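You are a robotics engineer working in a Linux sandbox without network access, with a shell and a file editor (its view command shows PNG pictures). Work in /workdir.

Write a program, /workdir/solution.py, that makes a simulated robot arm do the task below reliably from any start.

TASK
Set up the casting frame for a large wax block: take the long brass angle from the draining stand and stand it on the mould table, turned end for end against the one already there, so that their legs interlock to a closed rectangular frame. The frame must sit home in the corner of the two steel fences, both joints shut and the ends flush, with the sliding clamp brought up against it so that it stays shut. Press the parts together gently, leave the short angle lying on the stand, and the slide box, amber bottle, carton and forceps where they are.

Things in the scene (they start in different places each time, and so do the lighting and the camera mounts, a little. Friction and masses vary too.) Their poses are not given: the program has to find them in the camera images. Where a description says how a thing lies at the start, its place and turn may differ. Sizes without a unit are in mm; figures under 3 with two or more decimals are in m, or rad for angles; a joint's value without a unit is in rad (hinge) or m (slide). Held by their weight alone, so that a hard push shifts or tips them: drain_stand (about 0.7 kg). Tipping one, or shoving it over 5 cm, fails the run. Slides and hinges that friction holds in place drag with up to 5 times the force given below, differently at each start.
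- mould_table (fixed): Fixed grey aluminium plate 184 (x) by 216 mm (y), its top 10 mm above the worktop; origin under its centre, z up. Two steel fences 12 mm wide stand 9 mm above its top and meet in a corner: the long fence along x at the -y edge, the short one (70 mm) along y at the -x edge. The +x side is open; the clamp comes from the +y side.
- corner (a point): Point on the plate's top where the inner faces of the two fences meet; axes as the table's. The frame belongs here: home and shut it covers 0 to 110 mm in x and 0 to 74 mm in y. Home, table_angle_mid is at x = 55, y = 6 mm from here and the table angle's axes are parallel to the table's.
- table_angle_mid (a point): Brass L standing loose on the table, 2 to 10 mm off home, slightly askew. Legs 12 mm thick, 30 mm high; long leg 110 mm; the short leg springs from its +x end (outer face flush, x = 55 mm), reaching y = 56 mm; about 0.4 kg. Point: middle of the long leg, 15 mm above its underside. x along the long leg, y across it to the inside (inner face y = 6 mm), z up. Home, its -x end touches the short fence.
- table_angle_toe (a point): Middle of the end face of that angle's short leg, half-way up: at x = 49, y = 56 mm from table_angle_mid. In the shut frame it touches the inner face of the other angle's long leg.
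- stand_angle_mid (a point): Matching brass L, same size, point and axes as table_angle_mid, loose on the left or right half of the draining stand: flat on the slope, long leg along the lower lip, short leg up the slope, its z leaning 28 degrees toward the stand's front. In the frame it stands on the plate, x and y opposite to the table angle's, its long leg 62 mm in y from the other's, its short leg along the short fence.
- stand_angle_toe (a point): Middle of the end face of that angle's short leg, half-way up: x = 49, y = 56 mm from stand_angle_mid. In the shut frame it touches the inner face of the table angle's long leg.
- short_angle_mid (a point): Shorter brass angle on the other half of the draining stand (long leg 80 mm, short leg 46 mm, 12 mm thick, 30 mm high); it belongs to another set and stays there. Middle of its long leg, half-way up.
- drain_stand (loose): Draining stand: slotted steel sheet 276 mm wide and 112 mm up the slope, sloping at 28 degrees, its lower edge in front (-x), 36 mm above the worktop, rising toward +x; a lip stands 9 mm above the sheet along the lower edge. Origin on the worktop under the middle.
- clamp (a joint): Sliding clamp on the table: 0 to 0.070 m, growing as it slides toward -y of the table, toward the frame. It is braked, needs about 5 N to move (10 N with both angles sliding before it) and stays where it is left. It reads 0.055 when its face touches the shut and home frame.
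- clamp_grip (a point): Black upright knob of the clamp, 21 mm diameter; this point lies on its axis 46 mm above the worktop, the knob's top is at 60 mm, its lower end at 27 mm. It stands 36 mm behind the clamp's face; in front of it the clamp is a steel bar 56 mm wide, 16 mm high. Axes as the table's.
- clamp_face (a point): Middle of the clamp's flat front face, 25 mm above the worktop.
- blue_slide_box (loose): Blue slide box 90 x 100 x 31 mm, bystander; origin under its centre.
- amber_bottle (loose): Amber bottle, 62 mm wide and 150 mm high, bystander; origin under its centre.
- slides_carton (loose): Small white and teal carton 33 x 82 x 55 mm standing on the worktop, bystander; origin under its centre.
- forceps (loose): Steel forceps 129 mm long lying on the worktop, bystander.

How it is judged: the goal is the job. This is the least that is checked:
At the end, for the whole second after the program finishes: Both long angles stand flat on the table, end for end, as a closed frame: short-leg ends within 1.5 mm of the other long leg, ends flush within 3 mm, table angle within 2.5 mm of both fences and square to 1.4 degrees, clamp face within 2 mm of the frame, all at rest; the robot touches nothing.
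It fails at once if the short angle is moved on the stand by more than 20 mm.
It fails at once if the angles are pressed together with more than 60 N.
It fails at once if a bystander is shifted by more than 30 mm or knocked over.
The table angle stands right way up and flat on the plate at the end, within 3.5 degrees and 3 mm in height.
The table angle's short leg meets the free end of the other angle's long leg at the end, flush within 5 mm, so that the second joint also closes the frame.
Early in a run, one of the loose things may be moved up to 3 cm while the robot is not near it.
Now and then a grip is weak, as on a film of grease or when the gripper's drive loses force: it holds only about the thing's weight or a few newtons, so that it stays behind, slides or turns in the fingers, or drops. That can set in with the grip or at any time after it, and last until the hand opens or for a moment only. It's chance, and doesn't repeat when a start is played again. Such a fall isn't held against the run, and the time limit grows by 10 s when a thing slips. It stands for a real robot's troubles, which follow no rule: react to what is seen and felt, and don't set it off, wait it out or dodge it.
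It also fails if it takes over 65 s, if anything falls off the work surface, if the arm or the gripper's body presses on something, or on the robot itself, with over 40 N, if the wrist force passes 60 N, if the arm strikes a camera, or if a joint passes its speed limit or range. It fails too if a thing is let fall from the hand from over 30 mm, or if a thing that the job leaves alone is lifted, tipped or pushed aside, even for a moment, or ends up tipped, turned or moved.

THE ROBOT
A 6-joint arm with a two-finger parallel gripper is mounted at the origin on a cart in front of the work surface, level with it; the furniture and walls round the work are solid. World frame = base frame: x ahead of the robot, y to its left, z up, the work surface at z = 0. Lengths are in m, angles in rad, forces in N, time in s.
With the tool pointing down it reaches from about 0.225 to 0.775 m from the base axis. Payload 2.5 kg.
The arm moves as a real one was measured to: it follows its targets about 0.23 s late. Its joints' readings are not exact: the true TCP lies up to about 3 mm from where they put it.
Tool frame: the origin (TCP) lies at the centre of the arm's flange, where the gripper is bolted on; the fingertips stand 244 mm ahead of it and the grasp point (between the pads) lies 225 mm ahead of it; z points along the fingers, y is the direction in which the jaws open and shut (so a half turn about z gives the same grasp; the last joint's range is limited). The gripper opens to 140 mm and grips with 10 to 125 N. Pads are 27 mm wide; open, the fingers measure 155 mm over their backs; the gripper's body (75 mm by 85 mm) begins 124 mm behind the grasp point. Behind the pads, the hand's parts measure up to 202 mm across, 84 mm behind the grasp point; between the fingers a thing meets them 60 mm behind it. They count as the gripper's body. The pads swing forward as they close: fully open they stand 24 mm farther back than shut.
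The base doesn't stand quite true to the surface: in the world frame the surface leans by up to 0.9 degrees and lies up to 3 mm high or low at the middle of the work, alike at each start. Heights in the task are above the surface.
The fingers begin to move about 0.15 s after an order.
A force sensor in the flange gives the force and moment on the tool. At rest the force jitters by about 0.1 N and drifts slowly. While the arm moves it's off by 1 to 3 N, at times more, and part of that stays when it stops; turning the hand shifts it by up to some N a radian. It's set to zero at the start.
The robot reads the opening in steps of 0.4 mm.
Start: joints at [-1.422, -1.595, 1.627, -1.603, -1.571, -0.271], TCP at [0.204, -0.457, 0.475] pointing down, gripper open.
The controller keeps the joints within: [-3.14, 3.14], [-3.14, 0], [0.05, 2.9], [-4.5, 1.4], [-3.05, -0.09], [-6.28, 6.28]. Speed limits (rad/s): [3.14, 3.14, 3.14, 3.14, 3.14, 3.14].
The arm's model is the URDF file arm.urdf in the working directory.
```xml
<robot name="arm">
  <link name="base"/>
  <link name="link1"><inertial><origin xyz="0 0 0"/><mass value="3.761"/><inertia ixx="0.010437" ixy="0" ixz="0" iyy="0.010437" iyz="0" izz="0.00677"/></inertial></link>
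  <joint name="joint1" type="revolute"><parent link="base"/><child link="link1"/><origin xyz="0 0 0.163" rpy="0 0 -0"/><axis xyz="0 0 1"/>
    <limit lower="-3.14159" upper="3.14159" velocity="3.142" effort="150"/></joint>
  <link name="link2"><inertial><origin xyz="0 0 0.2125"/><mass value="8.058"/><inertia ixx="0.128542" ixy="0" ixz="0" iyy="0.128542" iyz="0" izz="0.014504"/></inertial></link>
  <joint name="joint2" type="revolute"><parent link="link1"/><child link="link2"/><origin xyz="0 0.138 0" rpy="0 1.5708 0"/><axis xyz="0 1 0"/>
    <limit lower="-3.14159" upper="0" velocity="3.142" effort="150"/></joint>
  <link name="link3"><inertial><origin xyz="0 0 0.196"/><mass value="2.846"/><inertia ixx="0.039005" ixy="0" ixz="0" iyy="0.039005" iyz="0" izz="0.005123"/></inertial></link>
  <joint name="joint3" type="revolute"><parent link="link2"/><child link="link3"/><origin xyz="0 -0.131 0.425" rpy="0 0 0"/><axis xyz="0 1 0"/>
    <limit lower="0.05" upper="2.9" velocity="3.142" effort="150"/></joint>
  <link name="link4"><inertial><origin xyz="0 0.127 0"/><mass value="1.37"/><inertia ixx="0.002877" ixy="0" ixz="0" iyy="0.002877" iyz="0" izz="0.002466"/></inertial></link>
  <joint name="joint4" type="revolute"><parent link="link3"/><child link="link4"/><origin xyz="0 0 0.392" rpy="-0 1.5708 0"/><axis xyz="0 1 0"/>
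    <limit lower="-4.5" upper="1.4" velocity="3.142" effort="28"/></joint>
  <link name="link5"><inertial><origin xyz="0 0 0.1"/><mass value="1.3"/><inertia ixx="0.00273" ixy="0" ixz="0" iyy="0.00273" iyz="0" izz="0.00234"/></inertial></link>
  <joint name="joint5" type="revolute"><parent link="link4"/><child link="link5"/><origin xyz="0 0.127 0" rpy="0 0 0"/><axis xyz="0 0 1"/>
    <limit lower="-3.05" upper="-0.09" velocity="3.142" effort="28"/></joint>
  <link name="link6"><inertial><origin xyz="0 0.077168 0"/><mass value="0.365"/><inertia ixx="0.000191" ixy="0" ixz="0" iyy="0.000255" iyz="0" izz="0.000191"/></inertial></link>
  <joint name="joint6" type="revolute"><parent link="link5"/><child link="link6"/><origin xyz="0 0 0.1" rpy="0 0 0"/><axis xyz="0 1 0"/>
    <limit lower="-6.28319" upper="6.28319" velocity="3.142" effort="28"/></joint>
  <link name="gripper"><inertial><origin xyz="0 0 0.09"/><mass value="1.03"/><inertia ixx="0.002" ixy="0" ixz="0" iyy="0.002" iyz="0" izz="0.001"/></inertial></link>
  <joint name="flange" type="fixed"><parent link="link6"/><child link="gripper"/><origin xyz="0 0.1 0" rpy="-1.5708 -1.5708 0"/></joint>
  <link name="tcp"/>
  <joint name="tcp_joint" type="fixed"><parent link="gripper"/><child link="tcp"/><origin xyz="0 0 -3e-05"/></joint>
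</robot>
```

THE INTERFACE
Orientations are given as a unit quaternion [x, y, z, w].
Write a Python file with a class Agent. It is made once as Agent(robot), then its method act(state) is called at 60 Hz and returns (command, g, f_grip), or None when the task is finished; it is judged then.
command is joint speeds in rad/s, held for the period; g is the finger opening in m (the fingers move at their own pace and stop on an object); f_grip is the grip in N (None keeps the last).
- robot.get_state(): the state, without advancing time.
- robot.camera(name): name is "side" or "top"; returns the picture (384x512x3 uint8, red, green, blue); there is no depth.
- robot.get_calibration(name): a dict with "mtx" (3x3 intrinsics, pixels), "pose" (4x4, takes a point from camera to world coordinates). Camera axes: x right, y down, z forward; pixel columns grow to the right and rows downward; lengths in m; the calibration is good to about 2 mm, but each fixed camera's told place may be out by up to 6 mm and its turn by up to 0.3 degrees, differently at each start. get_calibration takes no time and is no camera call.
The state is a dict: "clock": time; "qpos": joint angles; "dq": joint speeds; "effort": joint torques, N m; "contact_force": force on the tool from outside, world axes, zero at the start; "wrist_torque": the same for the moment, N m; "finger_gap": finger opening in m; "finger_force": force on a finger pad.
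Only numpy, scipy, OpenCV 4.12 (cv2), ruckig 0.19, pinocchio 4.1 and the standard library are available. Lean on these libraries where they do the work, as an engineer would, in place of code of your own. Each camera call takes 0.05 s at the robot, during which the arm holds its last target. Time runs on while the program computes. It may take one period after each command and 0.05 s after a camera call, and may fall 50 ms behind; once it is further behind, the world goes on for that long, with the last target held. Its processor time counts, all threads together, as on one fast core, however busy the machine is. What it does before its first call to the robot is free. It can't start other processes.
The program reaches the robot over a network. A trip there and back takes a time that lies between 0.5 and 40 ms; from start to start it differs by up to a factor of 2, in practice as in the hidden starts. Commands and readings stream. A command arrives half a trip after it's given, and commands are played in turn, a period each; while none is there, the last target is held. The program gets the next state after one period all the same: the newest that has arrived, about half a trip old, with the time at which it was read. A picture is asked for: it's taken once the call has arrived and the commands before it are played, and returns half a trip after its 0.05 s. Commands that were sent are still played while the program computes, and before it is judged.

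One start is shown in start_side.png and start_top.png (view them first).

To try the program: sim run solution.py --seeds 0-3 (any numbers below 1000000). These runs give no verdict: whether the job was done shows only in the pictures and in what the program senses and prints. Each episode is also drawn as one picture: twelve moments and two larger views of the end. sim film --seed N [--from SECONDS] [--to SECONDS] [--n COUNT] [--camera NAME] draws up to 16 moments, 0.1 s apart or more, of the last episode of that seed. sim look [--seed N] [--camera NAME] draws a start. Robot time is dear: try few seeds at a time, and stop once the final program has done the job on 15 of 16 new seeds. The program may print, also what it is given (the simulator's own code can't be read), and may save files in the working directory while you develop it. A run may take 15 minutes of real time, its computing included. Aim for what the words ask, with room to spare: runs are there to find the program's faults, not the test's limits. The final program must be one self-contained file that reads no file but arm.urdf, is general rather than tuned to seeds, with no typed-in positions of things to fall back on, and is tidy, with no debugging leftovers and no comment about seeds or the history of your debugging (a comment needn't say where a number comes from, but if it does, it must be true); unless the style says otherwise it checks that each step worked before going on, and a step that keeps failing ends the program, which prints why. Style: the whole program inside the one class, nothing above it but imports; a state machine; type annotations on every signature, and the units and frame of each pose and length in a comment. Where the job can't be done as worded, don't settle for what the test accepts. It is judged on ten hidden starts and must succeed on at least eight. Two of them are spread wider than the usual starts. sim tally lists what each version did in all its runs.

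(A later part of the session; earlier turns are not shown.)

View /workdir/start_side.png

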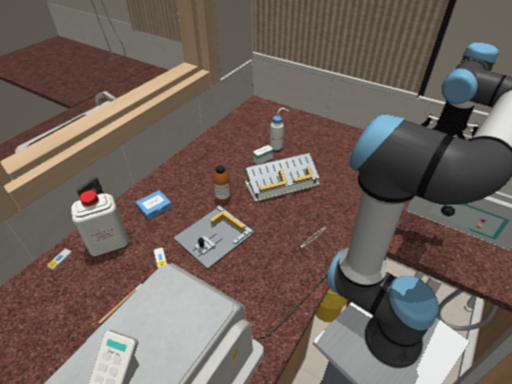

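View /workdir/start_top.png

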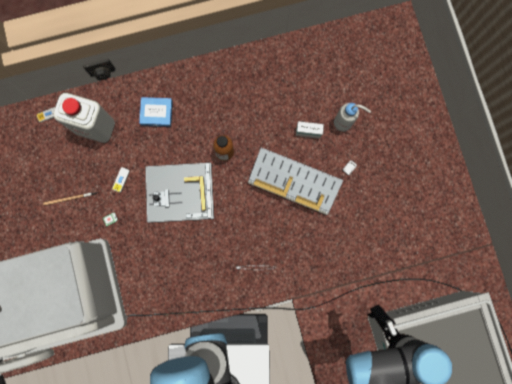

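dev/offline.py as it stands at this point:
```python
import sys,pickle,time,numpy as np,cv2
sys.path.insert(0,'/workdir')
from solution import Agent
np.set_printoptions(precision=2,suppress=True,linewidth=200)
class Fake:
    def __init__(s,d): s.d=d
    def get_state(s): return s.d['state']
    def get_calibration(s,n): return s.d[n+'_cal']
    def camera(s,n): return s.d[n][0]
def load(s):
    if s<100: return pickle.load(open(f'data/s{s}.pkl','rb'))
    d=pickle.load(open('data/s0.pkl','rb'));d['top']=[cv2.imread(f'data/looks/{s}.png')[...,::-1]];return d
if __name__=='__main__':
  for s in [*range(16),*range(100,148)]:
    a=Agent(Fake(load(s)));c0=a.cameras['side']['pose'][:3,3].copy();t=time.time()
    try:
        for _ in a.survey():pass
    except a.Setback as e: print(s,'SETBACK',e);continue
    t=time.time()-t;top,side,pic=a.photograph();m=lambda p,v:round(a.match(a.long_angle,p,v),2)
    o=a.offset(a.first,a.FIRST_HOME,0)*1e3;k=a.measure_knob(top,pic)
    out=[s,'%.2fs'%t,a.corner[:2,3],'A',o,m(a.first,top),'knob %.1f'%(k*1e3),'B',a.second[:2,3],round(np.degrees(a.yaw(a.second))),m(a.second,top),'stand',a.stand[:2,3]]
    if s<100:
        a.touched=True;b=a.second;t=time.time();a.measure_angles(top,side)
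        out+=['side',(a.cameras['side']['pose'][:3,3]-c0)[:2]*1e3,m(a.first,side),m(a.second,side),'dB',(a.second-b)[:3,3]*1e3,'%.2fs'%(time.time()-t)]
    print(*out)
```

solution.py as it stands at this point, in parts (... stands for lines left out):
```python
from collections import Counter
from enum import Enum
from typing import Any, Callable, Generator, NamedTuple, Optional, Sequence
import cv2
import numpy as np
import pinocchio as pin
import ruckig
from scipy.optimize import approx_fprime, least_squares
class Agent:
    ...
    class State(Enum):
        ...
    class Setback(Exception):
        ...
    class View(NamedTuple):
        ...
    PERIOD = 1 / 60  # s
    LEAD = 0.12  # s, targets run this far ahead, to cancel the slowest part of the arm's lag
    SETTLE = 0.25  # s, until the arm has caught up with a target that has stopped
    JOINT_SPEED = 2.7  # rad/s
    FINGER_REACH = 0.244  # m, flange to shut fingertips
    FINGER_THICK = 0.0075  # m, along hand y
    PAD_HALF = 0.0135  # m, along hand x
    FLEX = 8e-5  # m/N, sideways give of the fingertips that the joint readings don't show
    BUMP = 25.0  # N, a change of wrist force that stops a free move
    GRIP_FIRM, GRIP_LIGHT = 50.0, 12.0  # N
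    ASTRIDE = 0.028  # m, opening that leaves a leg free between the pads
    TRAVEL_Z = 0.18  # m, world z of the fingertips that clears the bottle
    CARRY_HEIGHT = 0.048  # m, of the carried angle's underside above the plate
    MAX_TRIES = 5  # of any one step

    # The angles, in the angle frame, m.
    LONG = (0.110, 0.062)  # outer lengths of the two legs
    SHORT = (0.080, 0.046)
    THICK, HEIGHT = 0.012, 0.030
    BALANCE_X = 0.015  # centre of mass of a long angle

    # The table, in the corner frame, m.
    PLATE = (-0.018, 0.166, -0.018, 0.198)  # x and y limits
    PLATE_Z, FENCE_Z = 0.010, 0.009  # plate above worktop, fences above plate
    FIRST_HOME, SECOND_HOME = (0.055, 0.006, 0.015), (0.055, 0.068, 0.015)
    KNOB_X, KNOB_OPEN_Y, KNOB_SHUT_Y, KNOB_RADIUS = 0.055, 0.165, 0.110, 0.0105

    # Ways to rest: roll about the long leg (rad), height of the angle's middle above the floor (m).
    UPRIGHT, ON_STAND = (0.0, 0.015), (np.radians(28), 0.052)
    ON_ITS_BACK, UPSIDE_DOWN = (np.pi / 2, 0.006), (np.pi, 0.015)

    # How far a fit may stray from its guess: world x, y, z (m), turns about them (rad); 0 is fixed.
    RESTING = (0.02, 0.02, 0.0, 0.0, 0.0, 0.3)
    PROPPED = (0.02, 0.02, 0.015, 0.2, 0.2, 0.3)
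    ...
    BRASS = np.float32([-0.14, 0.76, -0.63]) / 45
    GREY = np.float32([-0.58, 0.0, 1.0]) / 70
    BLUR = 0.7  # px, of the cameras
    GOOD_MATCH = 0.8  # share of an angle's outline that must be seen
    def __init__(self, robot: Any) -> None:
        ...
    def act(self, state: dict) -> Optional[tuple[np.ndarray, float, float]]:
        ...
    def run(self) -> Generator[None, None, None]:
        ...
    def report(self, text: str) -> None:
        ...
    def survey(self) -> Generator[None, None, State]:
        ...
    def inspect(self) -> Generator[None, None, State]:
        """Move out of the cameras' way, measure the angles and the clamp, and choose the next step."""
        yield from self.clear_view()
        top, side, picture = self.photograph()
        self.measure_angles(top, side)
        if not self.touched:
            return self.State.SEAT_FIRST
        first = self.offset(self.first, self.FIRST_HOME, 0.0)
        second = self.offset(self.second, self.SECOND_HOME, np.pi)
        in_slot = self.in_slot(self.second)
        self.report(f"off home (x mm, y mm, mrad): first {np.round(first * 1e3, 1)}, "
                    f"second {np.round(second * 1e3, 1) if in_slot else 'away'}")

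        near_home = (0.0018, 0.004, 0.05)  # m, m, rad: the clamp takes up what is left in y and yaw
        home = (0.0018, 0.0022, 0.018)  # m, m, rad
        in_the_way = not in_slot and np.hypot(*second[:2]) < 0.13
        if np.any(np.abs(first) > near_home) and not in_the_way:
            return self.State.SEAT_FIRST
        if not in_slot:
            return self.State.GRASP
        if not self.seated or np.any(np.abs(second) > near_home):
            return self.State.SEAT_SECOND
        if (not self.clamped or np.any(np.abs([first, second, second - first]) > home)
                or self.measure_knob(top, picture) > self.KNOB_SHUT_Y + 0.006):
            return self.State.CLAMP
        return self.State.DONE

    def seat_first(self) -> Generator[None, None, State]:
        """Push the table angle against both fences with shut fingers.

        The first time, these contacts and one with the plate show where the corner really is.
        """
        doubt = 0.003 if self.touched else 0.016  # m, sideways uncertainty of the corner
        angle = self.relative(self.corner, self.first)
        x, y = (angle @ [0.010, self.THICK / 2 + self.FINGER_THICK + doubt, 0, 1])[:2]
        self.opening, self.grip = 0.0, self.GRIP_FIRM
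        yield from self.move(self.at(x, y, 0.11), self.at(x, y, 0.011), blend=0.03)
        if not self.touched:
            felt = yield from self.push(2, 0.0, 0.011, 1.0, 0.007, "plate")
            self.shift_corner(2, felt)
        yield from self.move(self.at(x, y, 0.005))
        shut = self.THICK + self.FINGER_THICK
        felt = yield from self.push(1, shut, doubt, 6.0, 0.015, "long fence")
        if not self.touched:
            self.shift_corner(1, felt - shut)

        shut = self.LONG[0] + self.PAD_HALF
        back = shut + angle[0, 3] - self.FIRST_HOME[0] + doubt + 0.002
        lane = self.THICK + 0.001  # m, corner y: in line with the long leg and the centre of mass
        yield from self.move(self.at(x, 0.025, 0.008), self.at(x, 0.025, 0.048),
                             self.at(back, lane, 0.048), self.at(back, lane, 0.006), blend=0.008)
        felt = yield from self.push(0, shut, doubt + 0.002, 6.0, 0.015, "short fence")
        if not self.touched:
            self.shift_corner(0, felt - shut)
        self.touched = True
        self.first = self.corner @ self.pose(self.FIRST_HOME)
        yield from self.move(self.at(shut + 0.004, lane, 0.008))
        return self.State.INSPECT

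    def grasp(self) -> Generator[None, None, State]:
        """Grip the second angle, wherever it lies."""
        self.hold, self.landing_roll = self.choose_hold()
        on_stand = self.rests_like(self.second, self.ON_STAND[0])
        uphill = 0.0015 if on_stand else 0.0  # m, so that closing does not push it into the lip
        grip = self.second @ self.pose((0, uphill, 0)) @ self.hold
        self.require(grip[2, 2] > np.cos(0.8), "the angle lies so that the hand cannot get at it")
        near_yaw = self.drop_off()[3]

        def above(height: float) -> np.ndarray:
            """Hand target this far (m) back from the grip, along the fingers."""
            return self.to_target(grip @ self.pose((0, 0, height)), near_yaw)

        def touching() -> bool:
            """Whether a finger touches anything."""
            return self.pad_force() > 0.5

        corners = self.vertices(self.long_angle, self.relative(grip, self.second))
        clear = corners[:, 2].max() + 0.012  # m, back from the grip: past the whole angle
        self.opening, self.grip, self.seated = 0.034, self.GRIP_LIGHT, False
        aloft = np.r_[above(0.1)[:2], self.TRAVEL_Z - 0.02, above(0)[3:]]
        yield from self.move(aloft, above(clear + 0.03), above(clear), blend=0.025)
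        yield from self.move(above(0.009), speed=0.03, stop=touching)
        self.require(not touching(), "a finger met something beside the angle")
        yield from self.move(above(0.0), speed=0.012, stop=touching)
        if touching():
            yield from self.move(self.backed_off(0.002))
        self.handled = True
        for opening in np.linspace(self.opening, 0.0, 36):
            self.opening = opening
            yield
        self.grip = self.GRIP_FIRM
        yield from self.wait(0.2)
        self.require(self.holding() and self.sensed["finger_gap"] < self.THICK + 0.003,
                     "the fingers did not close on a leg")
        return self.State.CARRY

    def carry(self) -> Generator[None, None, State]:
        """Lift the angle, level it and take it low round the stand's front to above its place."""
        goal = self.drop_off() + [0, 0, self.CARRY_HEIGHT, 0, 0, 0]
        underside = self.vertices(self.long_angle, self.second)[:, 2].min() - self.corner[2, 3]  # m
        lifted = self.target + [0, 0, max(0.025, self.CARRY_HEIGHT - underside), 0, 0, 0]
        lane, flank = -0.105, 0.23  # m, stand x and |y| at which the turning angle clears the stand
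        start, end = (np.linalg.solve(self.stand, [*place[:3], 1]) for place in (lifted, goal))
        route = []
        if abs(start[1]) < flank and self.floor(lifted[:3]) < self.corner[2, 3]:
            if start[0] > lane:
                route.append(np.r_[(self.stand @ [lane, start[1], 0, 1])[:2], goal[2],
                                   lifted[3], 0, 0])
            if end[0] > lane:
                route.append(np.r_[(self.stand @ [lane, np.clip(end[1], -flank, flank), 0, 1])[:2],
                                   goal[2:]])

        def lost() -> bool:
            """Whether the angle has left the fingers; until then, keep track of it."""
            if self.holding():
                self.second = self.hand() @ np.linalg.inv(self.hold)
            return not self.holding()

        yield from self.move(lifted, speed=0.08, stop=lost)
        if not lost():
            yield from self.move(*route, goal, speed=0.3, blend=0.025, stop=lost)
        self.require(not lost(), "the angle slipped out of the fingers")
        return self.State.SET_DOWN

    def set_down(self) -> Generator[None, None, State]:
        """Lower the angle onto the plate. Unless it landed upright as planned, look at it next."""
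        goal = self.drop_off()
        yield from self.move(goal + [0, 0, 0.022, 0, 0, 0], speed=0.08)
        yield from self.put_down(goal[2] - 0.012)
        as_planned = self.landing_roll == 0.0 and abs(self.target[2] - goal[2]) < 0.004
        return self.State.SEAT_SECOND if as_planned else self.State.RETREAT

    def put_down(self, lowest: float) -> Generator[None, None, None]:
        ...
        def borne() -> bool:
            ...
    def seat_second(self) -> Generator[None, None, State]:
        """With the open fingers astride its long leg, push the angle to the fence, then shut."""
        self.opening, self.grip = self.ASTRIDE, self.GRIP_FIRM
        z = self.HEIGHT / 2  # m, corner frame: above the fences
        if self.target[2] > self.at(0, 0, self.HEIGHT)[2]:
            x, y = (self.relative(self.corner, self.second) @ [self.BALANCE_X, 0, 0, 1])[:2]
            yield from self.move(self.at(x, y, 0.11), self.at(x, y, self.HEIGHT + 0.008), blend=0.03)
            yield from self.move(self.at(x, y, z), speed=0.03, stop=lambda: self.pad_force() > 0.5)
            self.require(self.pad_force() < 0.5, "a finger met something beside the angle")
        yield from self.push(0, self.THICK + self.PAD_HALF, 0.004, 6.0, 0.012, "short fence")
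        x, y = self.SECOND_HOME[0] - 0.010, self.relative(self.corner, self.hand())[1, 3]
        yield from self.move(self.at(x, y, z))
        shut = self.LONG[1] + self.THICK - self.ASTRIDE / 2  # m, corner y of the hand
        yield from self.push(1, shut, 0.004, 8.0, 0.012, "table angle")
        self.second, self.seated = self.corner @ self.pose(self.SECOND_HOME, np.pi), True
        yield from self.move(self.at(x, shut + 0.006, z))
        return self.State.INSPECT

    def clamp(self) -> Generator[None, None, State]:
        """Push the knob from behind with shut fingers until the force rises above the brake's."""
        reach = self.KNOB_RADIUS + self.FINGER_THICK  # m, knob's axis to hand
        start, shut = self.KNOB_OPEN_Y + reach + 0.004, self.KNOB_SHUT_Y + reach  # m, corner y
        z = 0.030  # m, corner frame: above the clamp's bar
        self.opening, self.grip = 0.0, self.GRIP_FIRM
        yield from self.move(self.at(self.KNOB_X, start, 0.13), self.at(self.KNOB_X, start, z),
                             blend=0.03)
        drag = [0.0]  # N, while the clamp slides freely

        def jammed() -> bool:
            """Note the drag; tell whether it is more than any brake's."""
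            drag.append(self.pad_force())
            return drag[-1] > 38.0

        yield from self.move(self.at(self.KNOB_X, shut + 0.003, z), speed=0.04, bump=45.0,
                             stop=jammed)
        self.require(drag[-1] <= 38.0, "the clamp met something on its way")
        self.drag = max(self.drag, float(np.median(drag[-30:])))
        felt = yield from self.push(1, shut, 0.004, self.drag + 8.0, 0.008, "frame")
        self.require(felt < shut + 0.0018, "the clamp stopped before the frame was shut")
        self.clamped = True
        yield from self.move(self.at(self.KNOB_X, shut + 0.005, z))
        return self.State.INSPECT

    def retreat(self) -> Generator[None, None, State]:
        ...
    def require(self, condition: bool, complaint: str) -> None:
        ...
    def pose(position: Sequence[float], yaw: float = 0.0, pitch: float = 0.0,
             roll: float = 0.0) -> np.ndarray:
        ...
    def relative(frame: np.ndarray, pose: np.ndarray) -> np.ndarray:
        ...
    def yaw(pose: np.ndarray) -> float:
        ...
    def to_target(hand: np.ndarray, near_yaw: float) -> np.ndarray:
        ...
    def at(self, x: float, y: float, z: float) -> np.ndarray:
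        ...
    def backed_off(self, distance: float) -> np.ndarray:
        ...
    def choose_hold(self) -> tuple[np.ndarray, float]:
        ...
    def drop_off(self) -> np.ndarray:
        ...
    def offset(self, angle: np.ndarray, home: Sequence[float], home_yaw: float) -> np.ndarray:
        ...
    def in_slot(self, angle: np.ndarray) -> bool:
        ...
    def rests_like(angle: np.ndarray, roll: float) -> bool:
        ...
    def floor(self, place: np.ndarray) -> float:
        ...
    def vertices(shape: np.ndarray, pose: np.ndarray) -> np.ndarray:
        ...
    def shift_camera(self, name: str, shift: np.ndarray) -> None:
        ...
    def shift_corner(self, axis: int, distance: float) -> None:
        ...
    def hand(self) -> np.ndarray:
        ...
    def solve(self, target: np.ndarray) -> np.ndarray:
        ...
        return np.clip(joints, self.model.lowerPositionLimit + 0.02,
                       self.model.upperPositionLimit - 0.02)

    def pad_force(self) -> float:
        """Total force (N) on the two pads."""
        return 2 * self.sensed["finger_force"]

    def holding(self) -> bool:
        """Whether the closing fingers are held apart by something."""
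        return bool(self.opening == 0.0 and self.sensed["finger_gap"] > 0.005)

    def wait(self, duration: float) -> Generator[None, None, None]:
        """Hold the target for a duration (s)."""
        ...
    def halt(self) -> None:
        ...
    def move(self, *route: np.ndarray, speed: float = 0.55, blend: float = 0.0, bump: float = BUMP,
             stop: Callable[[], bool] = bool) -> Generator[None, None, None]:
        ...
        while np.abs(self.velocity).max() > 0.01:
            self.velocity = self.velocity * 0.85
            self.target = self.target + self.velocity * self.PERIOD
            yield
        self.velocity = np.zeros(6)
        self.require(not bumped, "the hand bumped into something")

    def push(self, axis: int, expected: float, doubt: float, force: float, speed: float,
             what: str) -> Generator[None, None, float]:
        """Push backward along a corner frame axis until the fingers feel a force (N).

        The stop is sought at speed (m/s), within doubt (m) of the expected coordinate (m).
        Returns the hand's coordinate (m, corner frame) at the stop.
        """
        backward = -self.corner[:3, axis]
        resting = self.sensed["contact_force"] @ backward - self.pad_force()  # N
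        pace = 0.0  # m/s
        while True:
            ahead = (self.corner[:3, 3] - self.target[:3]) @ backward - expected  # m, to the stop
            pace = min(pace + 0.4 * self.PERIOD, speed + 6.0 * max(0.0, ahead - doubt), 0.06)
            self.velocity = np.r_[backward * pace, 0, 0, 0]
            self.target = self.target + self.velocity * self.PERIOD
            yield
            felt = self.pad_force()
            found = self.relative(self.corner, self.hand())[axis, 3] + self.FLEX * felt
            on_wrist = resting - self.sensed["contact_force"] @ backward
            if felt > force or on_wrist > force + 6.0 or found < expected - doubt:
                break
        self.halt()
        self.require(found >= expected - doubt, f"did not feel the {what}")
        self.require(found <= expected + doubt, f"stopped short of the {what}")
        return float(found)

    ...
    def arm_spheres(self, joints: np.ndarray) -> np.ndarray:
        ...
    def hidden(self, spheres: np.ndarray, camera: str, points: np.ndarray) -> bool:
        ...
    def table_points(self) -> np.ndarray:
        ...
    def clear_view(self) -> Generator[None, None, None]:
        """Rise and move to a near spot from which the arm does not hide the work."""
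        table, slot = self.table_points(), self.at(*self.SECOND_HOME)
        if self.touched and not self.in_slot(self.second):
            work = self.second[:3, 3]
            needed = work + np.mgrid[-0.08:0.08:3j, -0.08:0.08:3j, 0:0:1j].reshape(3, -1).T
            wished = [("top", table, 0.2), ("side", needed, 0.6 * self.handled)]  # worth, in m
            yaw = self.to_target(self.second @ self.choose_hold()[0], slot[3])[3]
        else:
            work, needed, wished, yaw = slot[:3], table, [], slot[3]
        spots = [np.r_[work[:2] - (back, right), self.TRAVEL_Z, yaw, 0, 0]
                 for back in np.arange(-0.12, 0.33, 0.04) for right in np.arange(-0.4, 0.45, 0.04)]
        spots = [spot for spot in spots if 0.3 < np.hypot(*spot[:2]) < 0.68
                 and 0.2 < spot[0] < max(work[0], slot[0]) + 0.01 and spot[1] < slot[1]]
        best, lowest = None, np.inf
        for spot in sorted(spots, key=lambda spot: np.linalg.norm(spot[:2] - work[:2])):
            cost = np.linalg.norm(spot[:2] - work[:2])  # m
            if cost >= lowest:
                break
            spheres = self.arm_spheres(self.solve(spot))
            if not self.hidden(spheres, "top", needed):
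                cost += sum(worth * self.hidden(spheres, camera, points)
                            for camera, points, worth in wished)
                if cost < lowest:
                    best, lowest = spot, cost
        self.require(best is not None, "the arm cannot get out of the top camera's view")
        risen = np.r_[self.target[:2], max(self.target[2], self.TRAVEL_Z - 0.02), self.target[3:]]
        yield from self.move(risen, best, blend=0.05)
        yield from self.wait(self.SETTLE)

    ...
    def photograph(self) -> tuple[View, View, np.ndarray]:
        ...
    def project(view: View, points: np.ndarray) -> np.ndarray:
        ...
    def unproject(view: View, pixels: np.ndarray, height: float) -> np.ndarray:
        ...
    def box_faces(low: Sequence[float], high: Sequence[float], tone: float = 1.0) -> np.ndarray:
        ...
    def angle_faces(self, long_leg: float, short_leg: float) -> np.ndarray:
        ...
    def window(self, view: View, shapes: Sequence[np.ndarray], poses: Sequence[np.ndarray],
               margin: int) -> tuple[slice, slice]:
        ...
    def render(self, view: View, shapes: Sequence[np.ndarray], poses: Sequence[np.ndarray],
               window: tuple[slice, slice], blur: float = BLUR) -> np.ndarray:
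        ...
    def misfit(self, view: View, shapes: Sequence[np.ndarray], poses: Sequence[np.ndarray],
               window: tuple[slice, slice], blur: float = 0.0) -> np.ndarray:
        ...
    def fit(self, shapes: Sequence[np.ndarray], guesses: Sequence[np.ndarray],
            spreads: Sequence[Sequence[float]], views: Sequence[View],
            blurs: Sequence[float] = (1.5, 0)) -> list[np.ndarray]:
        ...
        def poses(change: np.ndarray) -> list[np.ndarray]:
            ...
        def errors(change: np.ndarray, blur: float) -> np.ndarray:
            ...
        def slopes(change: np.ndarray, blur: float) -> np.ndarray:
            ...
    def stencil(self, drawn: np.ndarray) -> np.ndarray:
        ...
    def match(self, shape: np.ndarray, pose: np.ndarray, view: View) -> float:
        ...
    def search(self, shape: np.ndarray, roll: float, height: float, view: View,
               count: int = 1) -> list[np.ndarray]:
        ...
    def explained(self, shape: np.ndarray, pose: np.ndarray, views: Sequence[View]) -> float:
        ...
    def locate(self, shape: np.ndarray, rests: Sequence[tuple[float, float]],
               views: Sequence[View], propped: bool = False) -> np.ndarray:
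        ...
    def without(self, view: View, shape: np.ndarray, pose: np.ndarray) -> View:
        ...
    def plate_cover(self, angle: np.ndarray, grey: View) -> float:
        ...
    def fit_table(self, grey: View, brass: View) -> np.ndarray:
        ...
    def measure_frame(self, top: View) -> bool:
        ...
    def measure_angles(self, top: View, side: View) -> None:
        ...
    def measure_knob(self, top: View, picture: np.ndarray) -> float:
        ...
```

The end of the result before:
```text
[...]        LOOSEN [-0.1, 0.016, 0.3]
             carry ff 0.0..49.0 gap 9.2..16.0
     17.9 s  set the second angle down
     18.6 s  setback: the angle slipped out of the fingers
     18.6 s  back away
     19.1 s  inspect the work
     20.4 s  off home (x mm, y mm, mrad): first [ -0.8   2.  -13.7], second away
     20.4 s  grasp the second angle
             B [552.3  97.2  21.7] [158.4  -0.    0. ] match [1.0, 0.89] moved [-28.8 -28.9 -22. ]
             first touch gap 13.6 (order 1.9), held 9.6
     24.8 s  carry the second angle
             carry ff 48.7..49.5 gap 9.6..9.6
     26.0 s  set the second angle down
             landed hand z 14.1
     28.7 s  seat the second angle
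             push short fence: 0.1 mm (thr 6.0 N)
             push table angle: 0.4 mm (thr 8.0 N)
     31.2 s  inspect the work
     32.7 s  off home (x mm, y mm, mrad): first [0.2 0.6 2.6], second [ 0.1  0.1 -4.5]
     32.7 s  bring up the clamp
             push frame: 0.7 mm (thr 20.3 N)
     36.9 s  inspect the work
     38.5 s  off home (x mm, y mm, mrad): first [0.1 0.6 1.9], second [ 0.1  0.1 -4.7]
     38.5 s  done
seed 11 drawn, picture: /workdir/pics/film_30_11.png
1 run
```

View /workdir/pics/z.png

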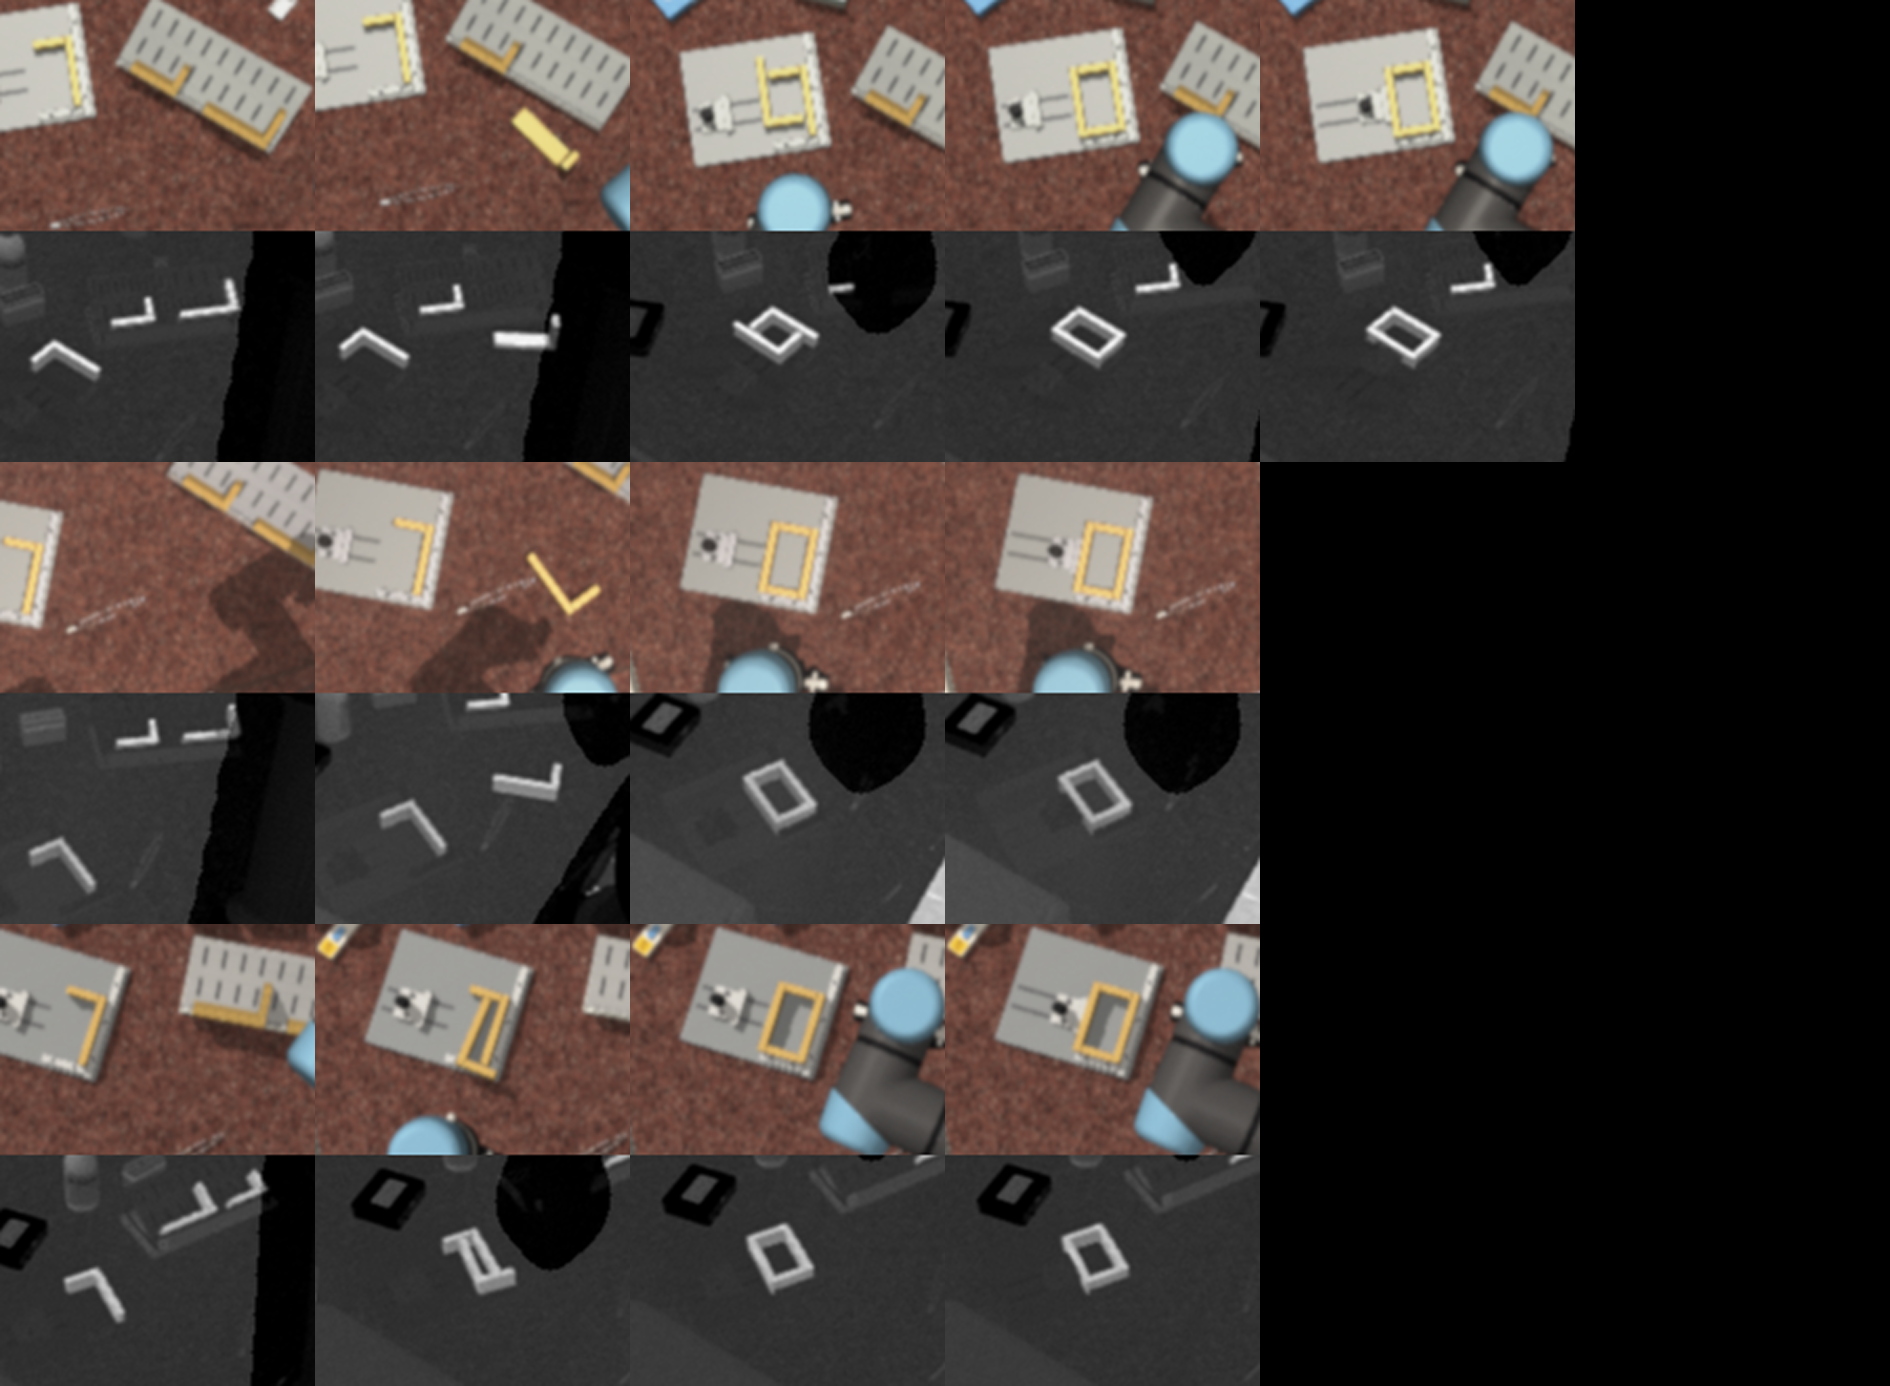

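```bash
cd /workdir; python - <<'E'
import pickle,cv2,numpy as np
L,p=pickle.load(open('data/exp1.pkl','rb'))
cv2.imwrite('pics/z.png',cv2.resize(np.hstack([p['a']['top'],p['a']['side']])[...,::-1],None,fx=1.9,fy=1.9,interpolation=cv2.INTER_CUBIC))
ims=[]
for s in range(12):
    L,S=pickle.load(open(f'data/r{s}.pkl','rb'))
    g=[cv2.cvtColor(S[i]['pic'],cv2.COLOR_RGB2GRAY) for i in (0,1,-1)]
    ims.append(cv2.resize(np.dstack(g[::-1])[90:310,90:400],None,fx=1.5,fy=1.5))
cv2.imwrite('pics/m.png',np.vstack([np.hstack(ims[i*4:i*4+4]) for i in range(3)]))
E
```

View /workdir/pics/z.png

View /workdir/pics/m.png

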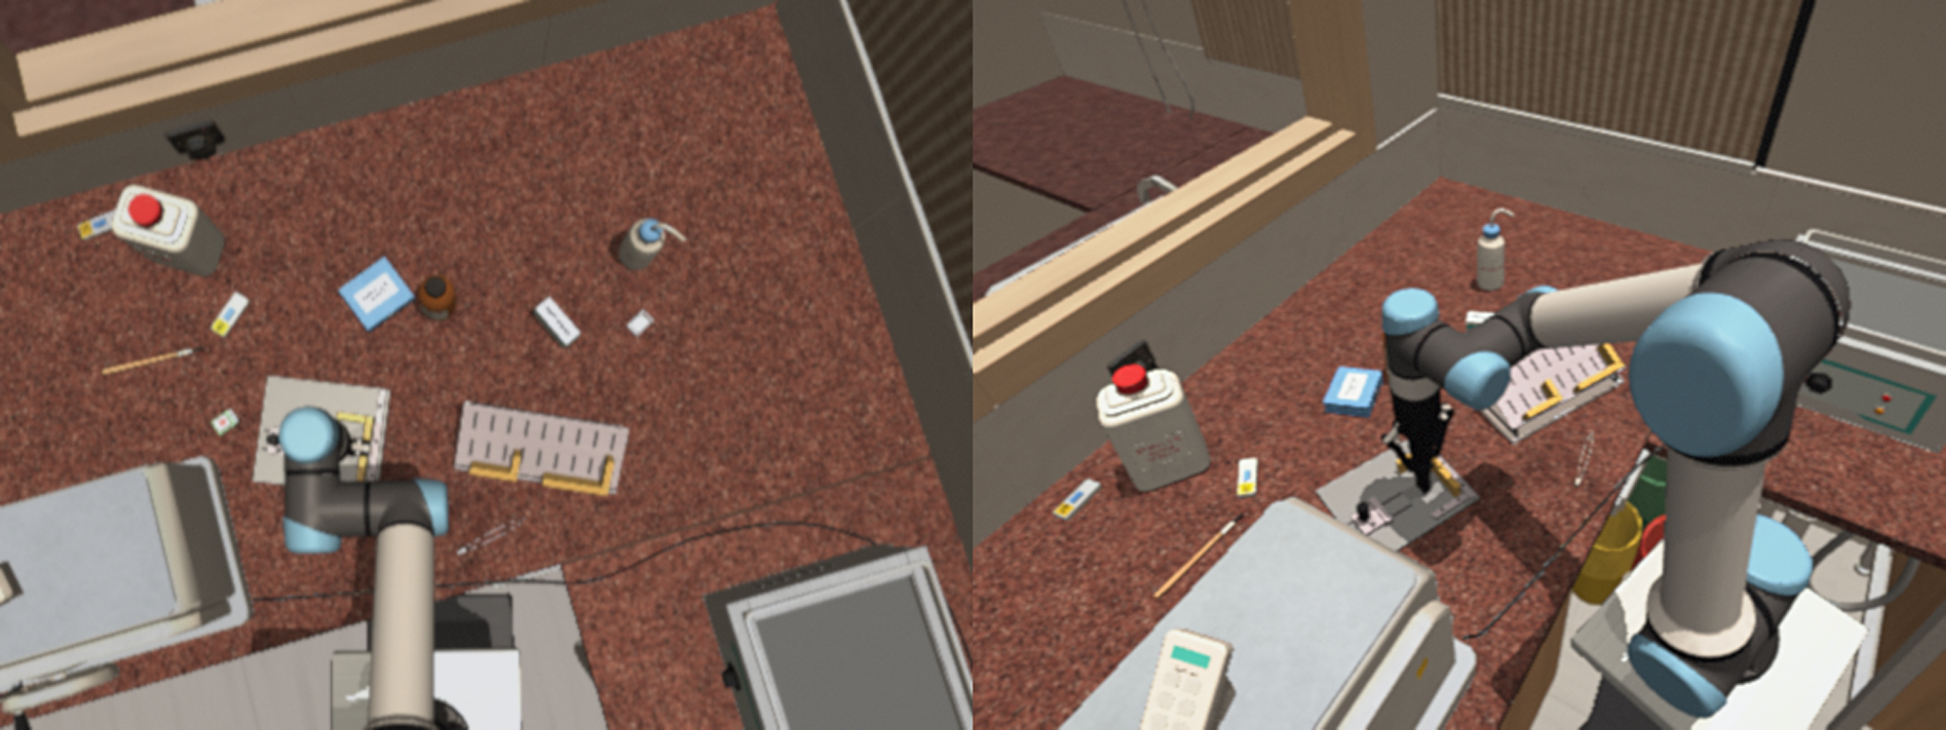

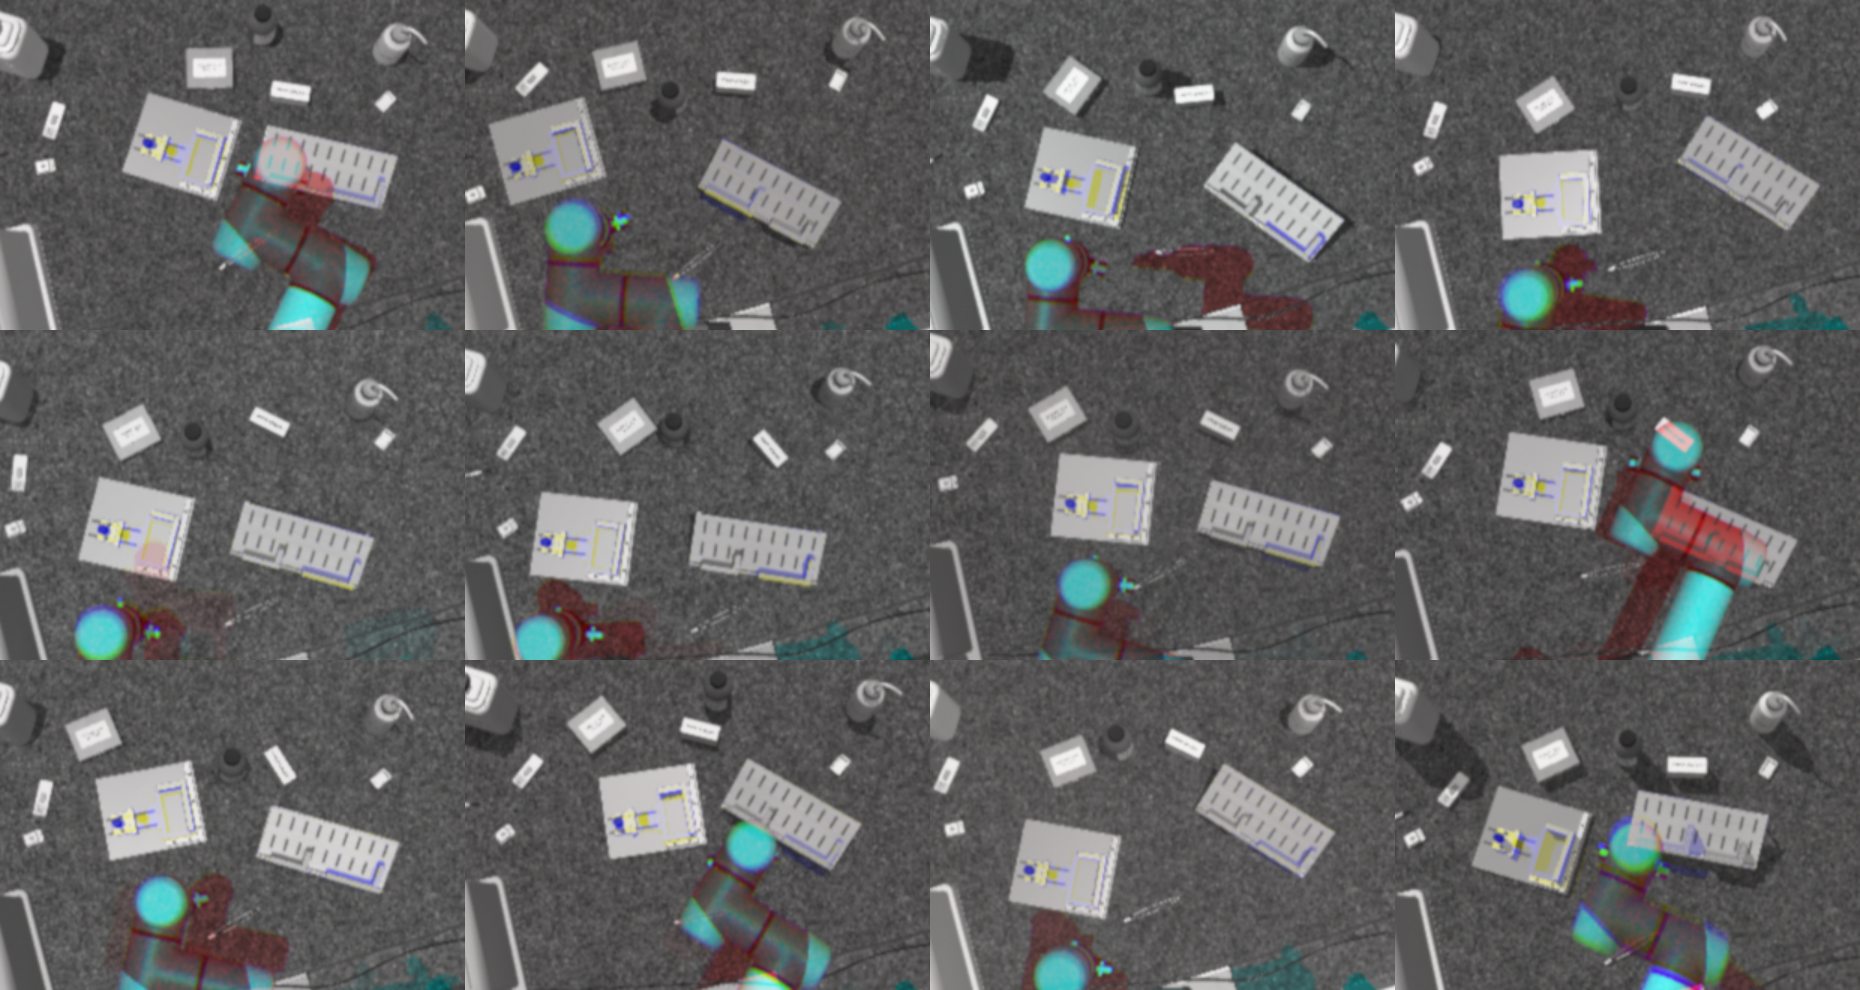

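```bash
cd /workdir; export OMP_NUM_THREADS=1; cat > dev/standshift.py <<'E'
import sys;sys.path.insert(0,'/workdir/dev')
from offline import *
for s in sys.argv[1:]:
    L,S=pickle.load(open(f'data/r{s}.pkl','rb'));a=Agent(Fake(load(0)));out=[]
    ref=[d for d in S if d['touched']][0];v0=a.View(*ref['views'][0]);st=ref['stand']
    g=np.mgrid[.055:.115:30j,-.15:.15:150j,0:0:1j][...,0].T;g[...,2]=.035+.532*g[...,0]
    px=a.project(v0,g@st[:3,:3].T+st[:3,3]).astype('f4')
    R=lambda im:cv2.remap(im.astype('f4'),px,None,cv2.INTER_CUBIC)
    r0=R(S[0]['pic'][...,2])
    for d in S[1:]:
        m=(R(d['views'][0][1])>.99).astype('u1')
        if m.mean()<.5: out.append('   hidden   ');continue
        try:
            _,W=cv2.findTransformECC(r0,R(d['pic'][...,2]),np.eye(2,3,dtype='f4'),cv2.MOTION_EUCLIDEAN,(3,60,1e-5),m,1)
            out.append('(%4.1f %4.1f %4.1f°)'%(*((W@[15,75,1]-[15,75])*2),np.degrees(W[1,0])))
        except cv2.error: out.append('?')
    print(s,*out)
E
python dev/standshift.py $(seq 0 11); python - <<'E'
import pickle,cv2,numpy as np
d=pickle.load(open('data/s5.pkl','rb'));P=[d[c+'_cal']['mtx']@np.linalg.inv(d[c+'_cal']['pose'])[:3] for c in('top','side')]
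for n,t,s in(('inst top back',(145,468),(1297,500)),('inst top front',(177,608),(1420,575)),('inst base front',(248,620),(1477,655)),('bath top',(727,607),(1796,240)),('wash',(650,230),(1491,230)),('worktop inner corner',(560,565),(1650,452))):
    a=np.array(t)/1.9;b=(np.array(s)-[973,0])/1.9;X=cv2.triangulatePoints(*P,a[:,None],b[:,None])[:,0];X=X/X[3];print(n,X[:3].round(3),[((p@X)[:2]/(p@X)[2]-u).round(1) for p,u in zip(P,(a,b))])
for t in((560,565),(365,620),(0,715),(608,728),(208,458),(707,597)):
    c=d['top_cal'];r=c['pose'][:3,:3]@np.linalg.solve(c['mtx'],[t[0]/1.9,t[1]/1.9,1]);print(t,(c['pose'][:3,3]-r*c['pose'][2,3]/r[2]).round(3))
E
```

```text
0    hidden       hidden       hidden       hidden   
1    hidden       hidden       hidden       hidden       hidden   
2    hidden       hidden       hidden       hidden   
3    hidden       hidden       hidden       hidden       hidden   
4    hidden       hidden       hidden       hidden       hidden       hidden       hidden       hidden       hidden   
5    hidden       hidden       hidden       hidden       hidden       hidden       hidden       hidden   
6    hidden       hidden       hidden       hidden   
7    hidden    ( 0.2  0.6 -0.5°)    hidden       hidden   
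8 ( 0.0 -0.0 -0.0°) (-0.0 -0.0 -0.0°) (-0.2 -0.1 -0.2°) (-0.2 -0.1 -0.2°)
9 ( 0.0  0.0  0.0°) ( 0.0 -0.0 -0.0°) (-0.3 -0.2 -0.2°) (-0.3 -0.2 -0.2°) (-0.3 -0.2 -0.2°) (-0.3 -0.2 -0.2°)
10 (-0.0 -0.0  0.0°) (-0.0 -0.0 -0.0°) (-0.4 -0.3 -0.2°) (-0.4 -0.3 -0.2°) (-0.4 -0.3 -0.2°)
11 ( 0.0  0.0 -0.0°) (-0.0  0.0 -0.0°) ( 0.3 -0.2 -0.1°) ( 0.3 -0.2 -0.1°) ( 0.3 -0.2 -0.1°)
inst top back [0.452 0.389 0.256] [array([1.8, 1.7]), array([-5.3, -0.9])]
inst top front [0.256 0.342 0.256] [array([0.4, 0.4]), array([-1.3, -0.2])]
inst base front [0.212 0.29  0.039] [array([0.1, 0.1]), array([-0.2, -0. ])]
bath top [ 0.242 -0.419  0.369] [array([2.6, 5.2]), array([-8.7, -0.9])]
wash [ 0.833 -0.381  0.147] [array([-0.2, -0.2]), array([0.4, 0. ])]
worktop inner corner [ 0.283 -0.237 -0.033] [array([0.4, 0.7]), array([-1.4, -0.1])]
(560, 565) [ 0.288 -0.232  0.   ]
(365, 620) [0.203 0.101 0.   ]
(0, 715) [0.062 0.709 0.   ]
(608, 728) [ 0.018 -0.304  0.   ]
(208, 458) [0.482 0.371 0.   ]
(707, 597) [ 0.229 -0.481  0.   ]
```

```bash
cd /workdir; python - <<'E'
s=open('solution.py').read()
def rep(a,b,n=1):
    global s
    assert s.count(a)==n,(a,s.count(a))
    s=s.replace(a,b)
def sect(a,b,new): rep(s[s.index(a):s.index(b)],new)
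sect("    def seat_first","    def grasp(",'''    def seat_first(self) -> Generator[None, None, State]:
        """Push the table angle against both fences with shut fingers.

        The first time, contacts with the plate and the fences show where the corner really is.
        """
        doubt = 0.004 if self.touched else 0.019  # m, sideways uncertainty of the corner
        angle = self.relative(self.corner, self.first)
        x, y = (angle @ [0.008, self.THICK / 2 + self.FINGER_THICK + doubt, 0, 1])[:2]
        z = 0.005  # m, corner frame: low, so that the angle cannot tip over a fence
        self.opening, self.grip = 0.0, self.GRIP_FIRM
        yield from self.come_down(x, y, 0.012)
        if not self.touched:
            self.shift_corner(2, (yield from self.push(2, 0.0, 0.012, 1.0, 0.008, "plate")))
        yield from self.move(self.at(x, y, z))
        shut = self.THICK + self.FINGER_THICK  # m, corner y of the hand
        felt = yield from self.push(1, shut, doubt, 6.0, 0.016, "long fence")
        y = shut + 0.006
        if not self.touched:
            self.shift_corner(1, felt - shut)
            yield from self.move(self.at(x, y, z))
            felt = yield from self.push(0, self.PAD_HALF, doubt, 3.0, 0.016, "short fence")
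            self.shift_corner(0, felt - self.PAD_HALF)
            x, self.touched = self.PAD_HALF + 0.008, True

        shut = self.LONG[0] + self.PAD_HALF  # m, corner x of the hand
        behind = shut + angle[0, 3] - self.FIRST_HOME[0] + 0.006
        lane = self.THICK + 0.001  # m, corner y: in line with the long leg and the centre of mass
        over = self.HEIGHT + 0.018
        yield from self.move(self.at(x, y, z))
        yield from self.move(self.at(x, y, over), self.at(behind, lane, over), blend=0.008)
        yield from self.move(self.at(behind, lane, z), speed=0.1)
        yield from self.push(0, shut, 0.004, 6.0, 0.012, "short fence")
        self.first = self.corner @ self.pose(self.FIRST_HOME)
        yield from self.move(self.at(shut + 0.004, lane, z))
        return self.State.INSPECT

''')
rep("TRAVEL_Z = 0.18","TRAVEL_Z = 0.19")
rep('''    def push(self''','''    def come_down(self, x: float, y: float, z: float) -> Generator[None, None, None]:
        """Travel to above a point (m, corner frame), then straight down to it."""
        goal = self.at(x, y, z)
        yield from self.move(np.r_[goal[:2], self.TRAVEL_Z, goal[3:]], goal, blend=0.02)

    def push(self''')
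rep("yield from self.move(self.at(x, y, 0.11), self.at(x, y, self.HEIGHT + 0.008), blend=0.03)","yield from self.come_down(x, y, self.HEIGHT + 0.012)")
rep('''yield from self.move(self.at(self.KNOB_X, start, 0.13), self.at(self.KNOB_X, start, z),
                             blend=0.03)''',"yield from self.come_down(self.KNOB_X, start, z)")
rep('''            yield from self.move(self.at(x, y, z), speed=0.03, stop=lambda: self.pad_force() > 0.5)
            self.require(self.pad_force() < 0.5, "a finger''','''            yield from self.move(self.at(x, y, z), speed=0.02, stop=self.touching)
            self.require(not self.touching(), "a finger''')
rep('''        def touching() -> bool:
            """Whether a finger touches anything."""
            return self.pad_force() > 0.5

''','')
rep("speed=0.03, stop=touching","speed=0.02, stop=self.touching")
rep("not touching()","not self.touching()");rep("stop=touching","stop=self.touching");rep("if touching()","if self.touching()")
rep('''    def holding(self)''','''    def touching(self) -> bool:
        """Whether a finger touches anything."""
        return self.pad_force() > 0.5

    def holding(self)''')
rep("self.TRAVEL_Z - 0.02, above(0)[3:]","self.TRAVEL_Z, above(0)[3:]")
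rep("max(self.target[2], self.TRAVEL_Z - 0.02)","max(self.target[2], self.TRAVEL_Z)")
rep("yield from self.move(risen, best, blend=0.05)","yield from self.move(risen, best, blend=0.04)")
rep("0.2 < spot[0] < max(work[0], slot[0]) + 0.01 and spot[1] < slot[1]]","0.3 < spot[0] < max(work[0], slot[0]) + 0.01 and spot[1] < slot[1] - 0.1]")
rep("if 0.3 < np.hypot(*spot[:2]) < 0.68","if np.hypot(*spot[:2]) < 0.68")
rep("-0.105, 0.23","-0.1, 0.23")
rep('''        yield from self.move(lifted, speed=0.08, stop=lost)
        if not lost():
            yield from self.move(*route, goal, speed=0.3, blend=0.025, stop=lost)
''','''        def weak() -> bool:
            """Whether the grip has lost its force, or the angle."""
            return lost() or self.sensed["finger_force"] < self.GRIP_FIRM / 2

        yield from self.move(lifted, speed=0.08, stop=weak)
        self.require(not weak(), "the grip failed while lifting the angle")
        yield from self.move(*route, goal, speed=0.3, blend=0.025, stop=lost)
''')
rep('''        near_home = (0.0018, 0.004, 0.05)  # m, m, rad: the clamp takes up what is left in y and yaw
        home = (0.0018, 0.0022, 0.018)  # m, m, rad
''','')
rep("np.abs(first) > near_home","np.abs(first) > self.NEAR_HOME");rep("np.abs(second) > near_home","np.abs(second) > self.NEAR_HOME");rep("]) > home)","]) > self.HOME)")
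rep("    # Ways to rest",'''    # How far off home an angle may be seen, in x (m), y (m) and yaw (rad): before and after clamping.
    NEAR_HOME, HOME = (0.002, 0.004, 0.05), (0.002, 0.0022, 0.018)

    # Ways to rest''')
rep('''        as_planned = self.landing_roll == 0.0 and abs(self.target[2] - goal[2]) < 0.004
''','''        as_planned = (self.landing_roll == 0.0 and abs(self.target[2] - goal[2]) < 0.005 and np.all(
            np.abs(self.offset(self.first, self.FIRST_HOME, 0.0)) < self.NEAR_HOME))
''')
open('solution.py','w').write(s)
E
cat > dev/kin.py <<'E'
# kinematic dry run of the routes over a wide spread of layouts, with an ideal arm
import sys;sys.path.insert(0,'/workdir/dev')
from offline import *
rng=np.random.default_rng(0);d=load(0)
class K(Agent):
    def report(s,t):pass
    def holding(s):return True
    def weakless(s):pass
worst=[]
for n in range(150):
    a=K(Fake(d));U=rng.uniform
    ty=U(-.5,.5);tc=np.array([U(.47,.70),U(0,.36)]);sy=U(-.85,.6);sc=np.array([U(.40,.70),U(-.30,-.10)])
    if np.linalg.norm(tc-sc)<.29: continue
    a.corner=a.pose((*tc,.01),ty)@a.pose((-.074,-.09,0));a.first=a.corner@a.pose(a.FIRST_HOME);a.stand=a.pose((*sc,0),sy)
    a.second=a.stand@a.pose((0,rng.choice([-.075,.075]),.052),-np.pi/2,roll=np.radians(28));B0=a.second
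    Q=[];E=[];sat=0
    def drive(g):
        global sat
        a.machine=g
        while True:
            st=dict(a.sensed,qpos=a.joints.copy(),finger_gap=.009 if a.opening==0 else .03,finger_force=50*(a.opening==0))
            r=a.act(st)
            if r is None:return
            sat+=abs(r[0]).max()>2.69;Q.append(a.joints)
            T=a.target+a.LEAD*a.velocity;a.sensed=dict(st,qpos=a.joints);E.append(np.linalg.norm(a.hand()[:3,3]-T[:3]))
    try:
        drive(a.clear_view());drive(a.come_down(.07,.04,.012));a.touched=True;drive(a.move(a.at(.14,.013,.005)))
        drive(a.clear_view());v=a.target[:2].copy();drive(a.grasp());drive(a.carry());a.second=a.corner@a.pose(a.SECOND_HOME,np.pi);drive(a.clear_view());drive(a.come_down(.055,.187,.03))
        a.second=B0;drive(a.clear_view());a.second=a.stand@a.pose((-.1,0,.015),1.);drive(a.clear_view())
    except a.Setback as e: print('SETBACK',e,tc,sc,ty,sy);continue
    Q=np.array(Q);worst.append([*Q.min(0),*Q.max(0),max(E)*1e3,sat])
    if Q[:,2].max()>2.75 or max(E)>.01: print(tc,round(ty,2),'B',B0[:2,3],round(sy,2),'view',v,'q3',Q[:,2].max().round(2),'err mm',round(max(E)*1e3),'sat',sat)
w=np.array(worst);print(len(w),w[:,:6].min(0),w[:,6:].max(0))
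E
export OMP_NUM_THREADS=1; time python dev/kin.py
```

```text
[0.7  0.35] -0.12 B [ 0.58 -0.09] 0.14 view [ 0.42 -0.05] q3 2.22 err mm 40 sat 45
[0.64 0.26] -0.09 B [ 0.4  -0.09] 0.5 view [0.4  0.07] q3 2.48 err mm 11 sat 15
[0.69 0.32] -0.35 B [ 0.52 -0.18] 0.34 view [ 0.52 -0.34] q3 2.22 err mm 25 sat 46
[0.61 0.24] 0.31 B [ 0.39 -0.07] 0.47 view [0.39 0.09] q3 2.53 err mm 17 sat 18
[0.58 0.31] 0.41 B [ 0.48 -0.07] 0.17 view [ 0.32 -0.07] q3 2.47 err mm 23 sat 48
[0.5  0.26] 0.09 B [ 0.49 -0.06] -0.44 view [ 0.33 -0.06] q3 2.48 err mm 16 sat 35
[0.62 0.13] 0.39 B [ 0.46 -0.22] -0.08 view [ 0.38 -0.34] q3 2.39 err mm 11 sat 32
[0.52 0.03] 0.32 B [ 0.46 -0.21] -0.05 view [ 0.38 -0.33] q3 2.39 err mm 19 sat 35
[0.56 0.11] 0.32 B [ 0.54 -0.12] -0.45 view [ 0.38 -0.12] q3 2.35 err mm 20 sat 24
[0.6  0.11] -0.02 B [ 0.4  -0.21] -0.19 view [ 0.32 -0.33] q3 2.54 err mm 22 sat 48
125 [-1.42 -2.43  0.14 -2.85 -1.93 -4.41] [ 0.56 -0.51  2.66 -1.14 -1.06  2.74 40.31 59.  ]

real	0m16.689s
user	0m16.600s
sys	0m0.064s
```

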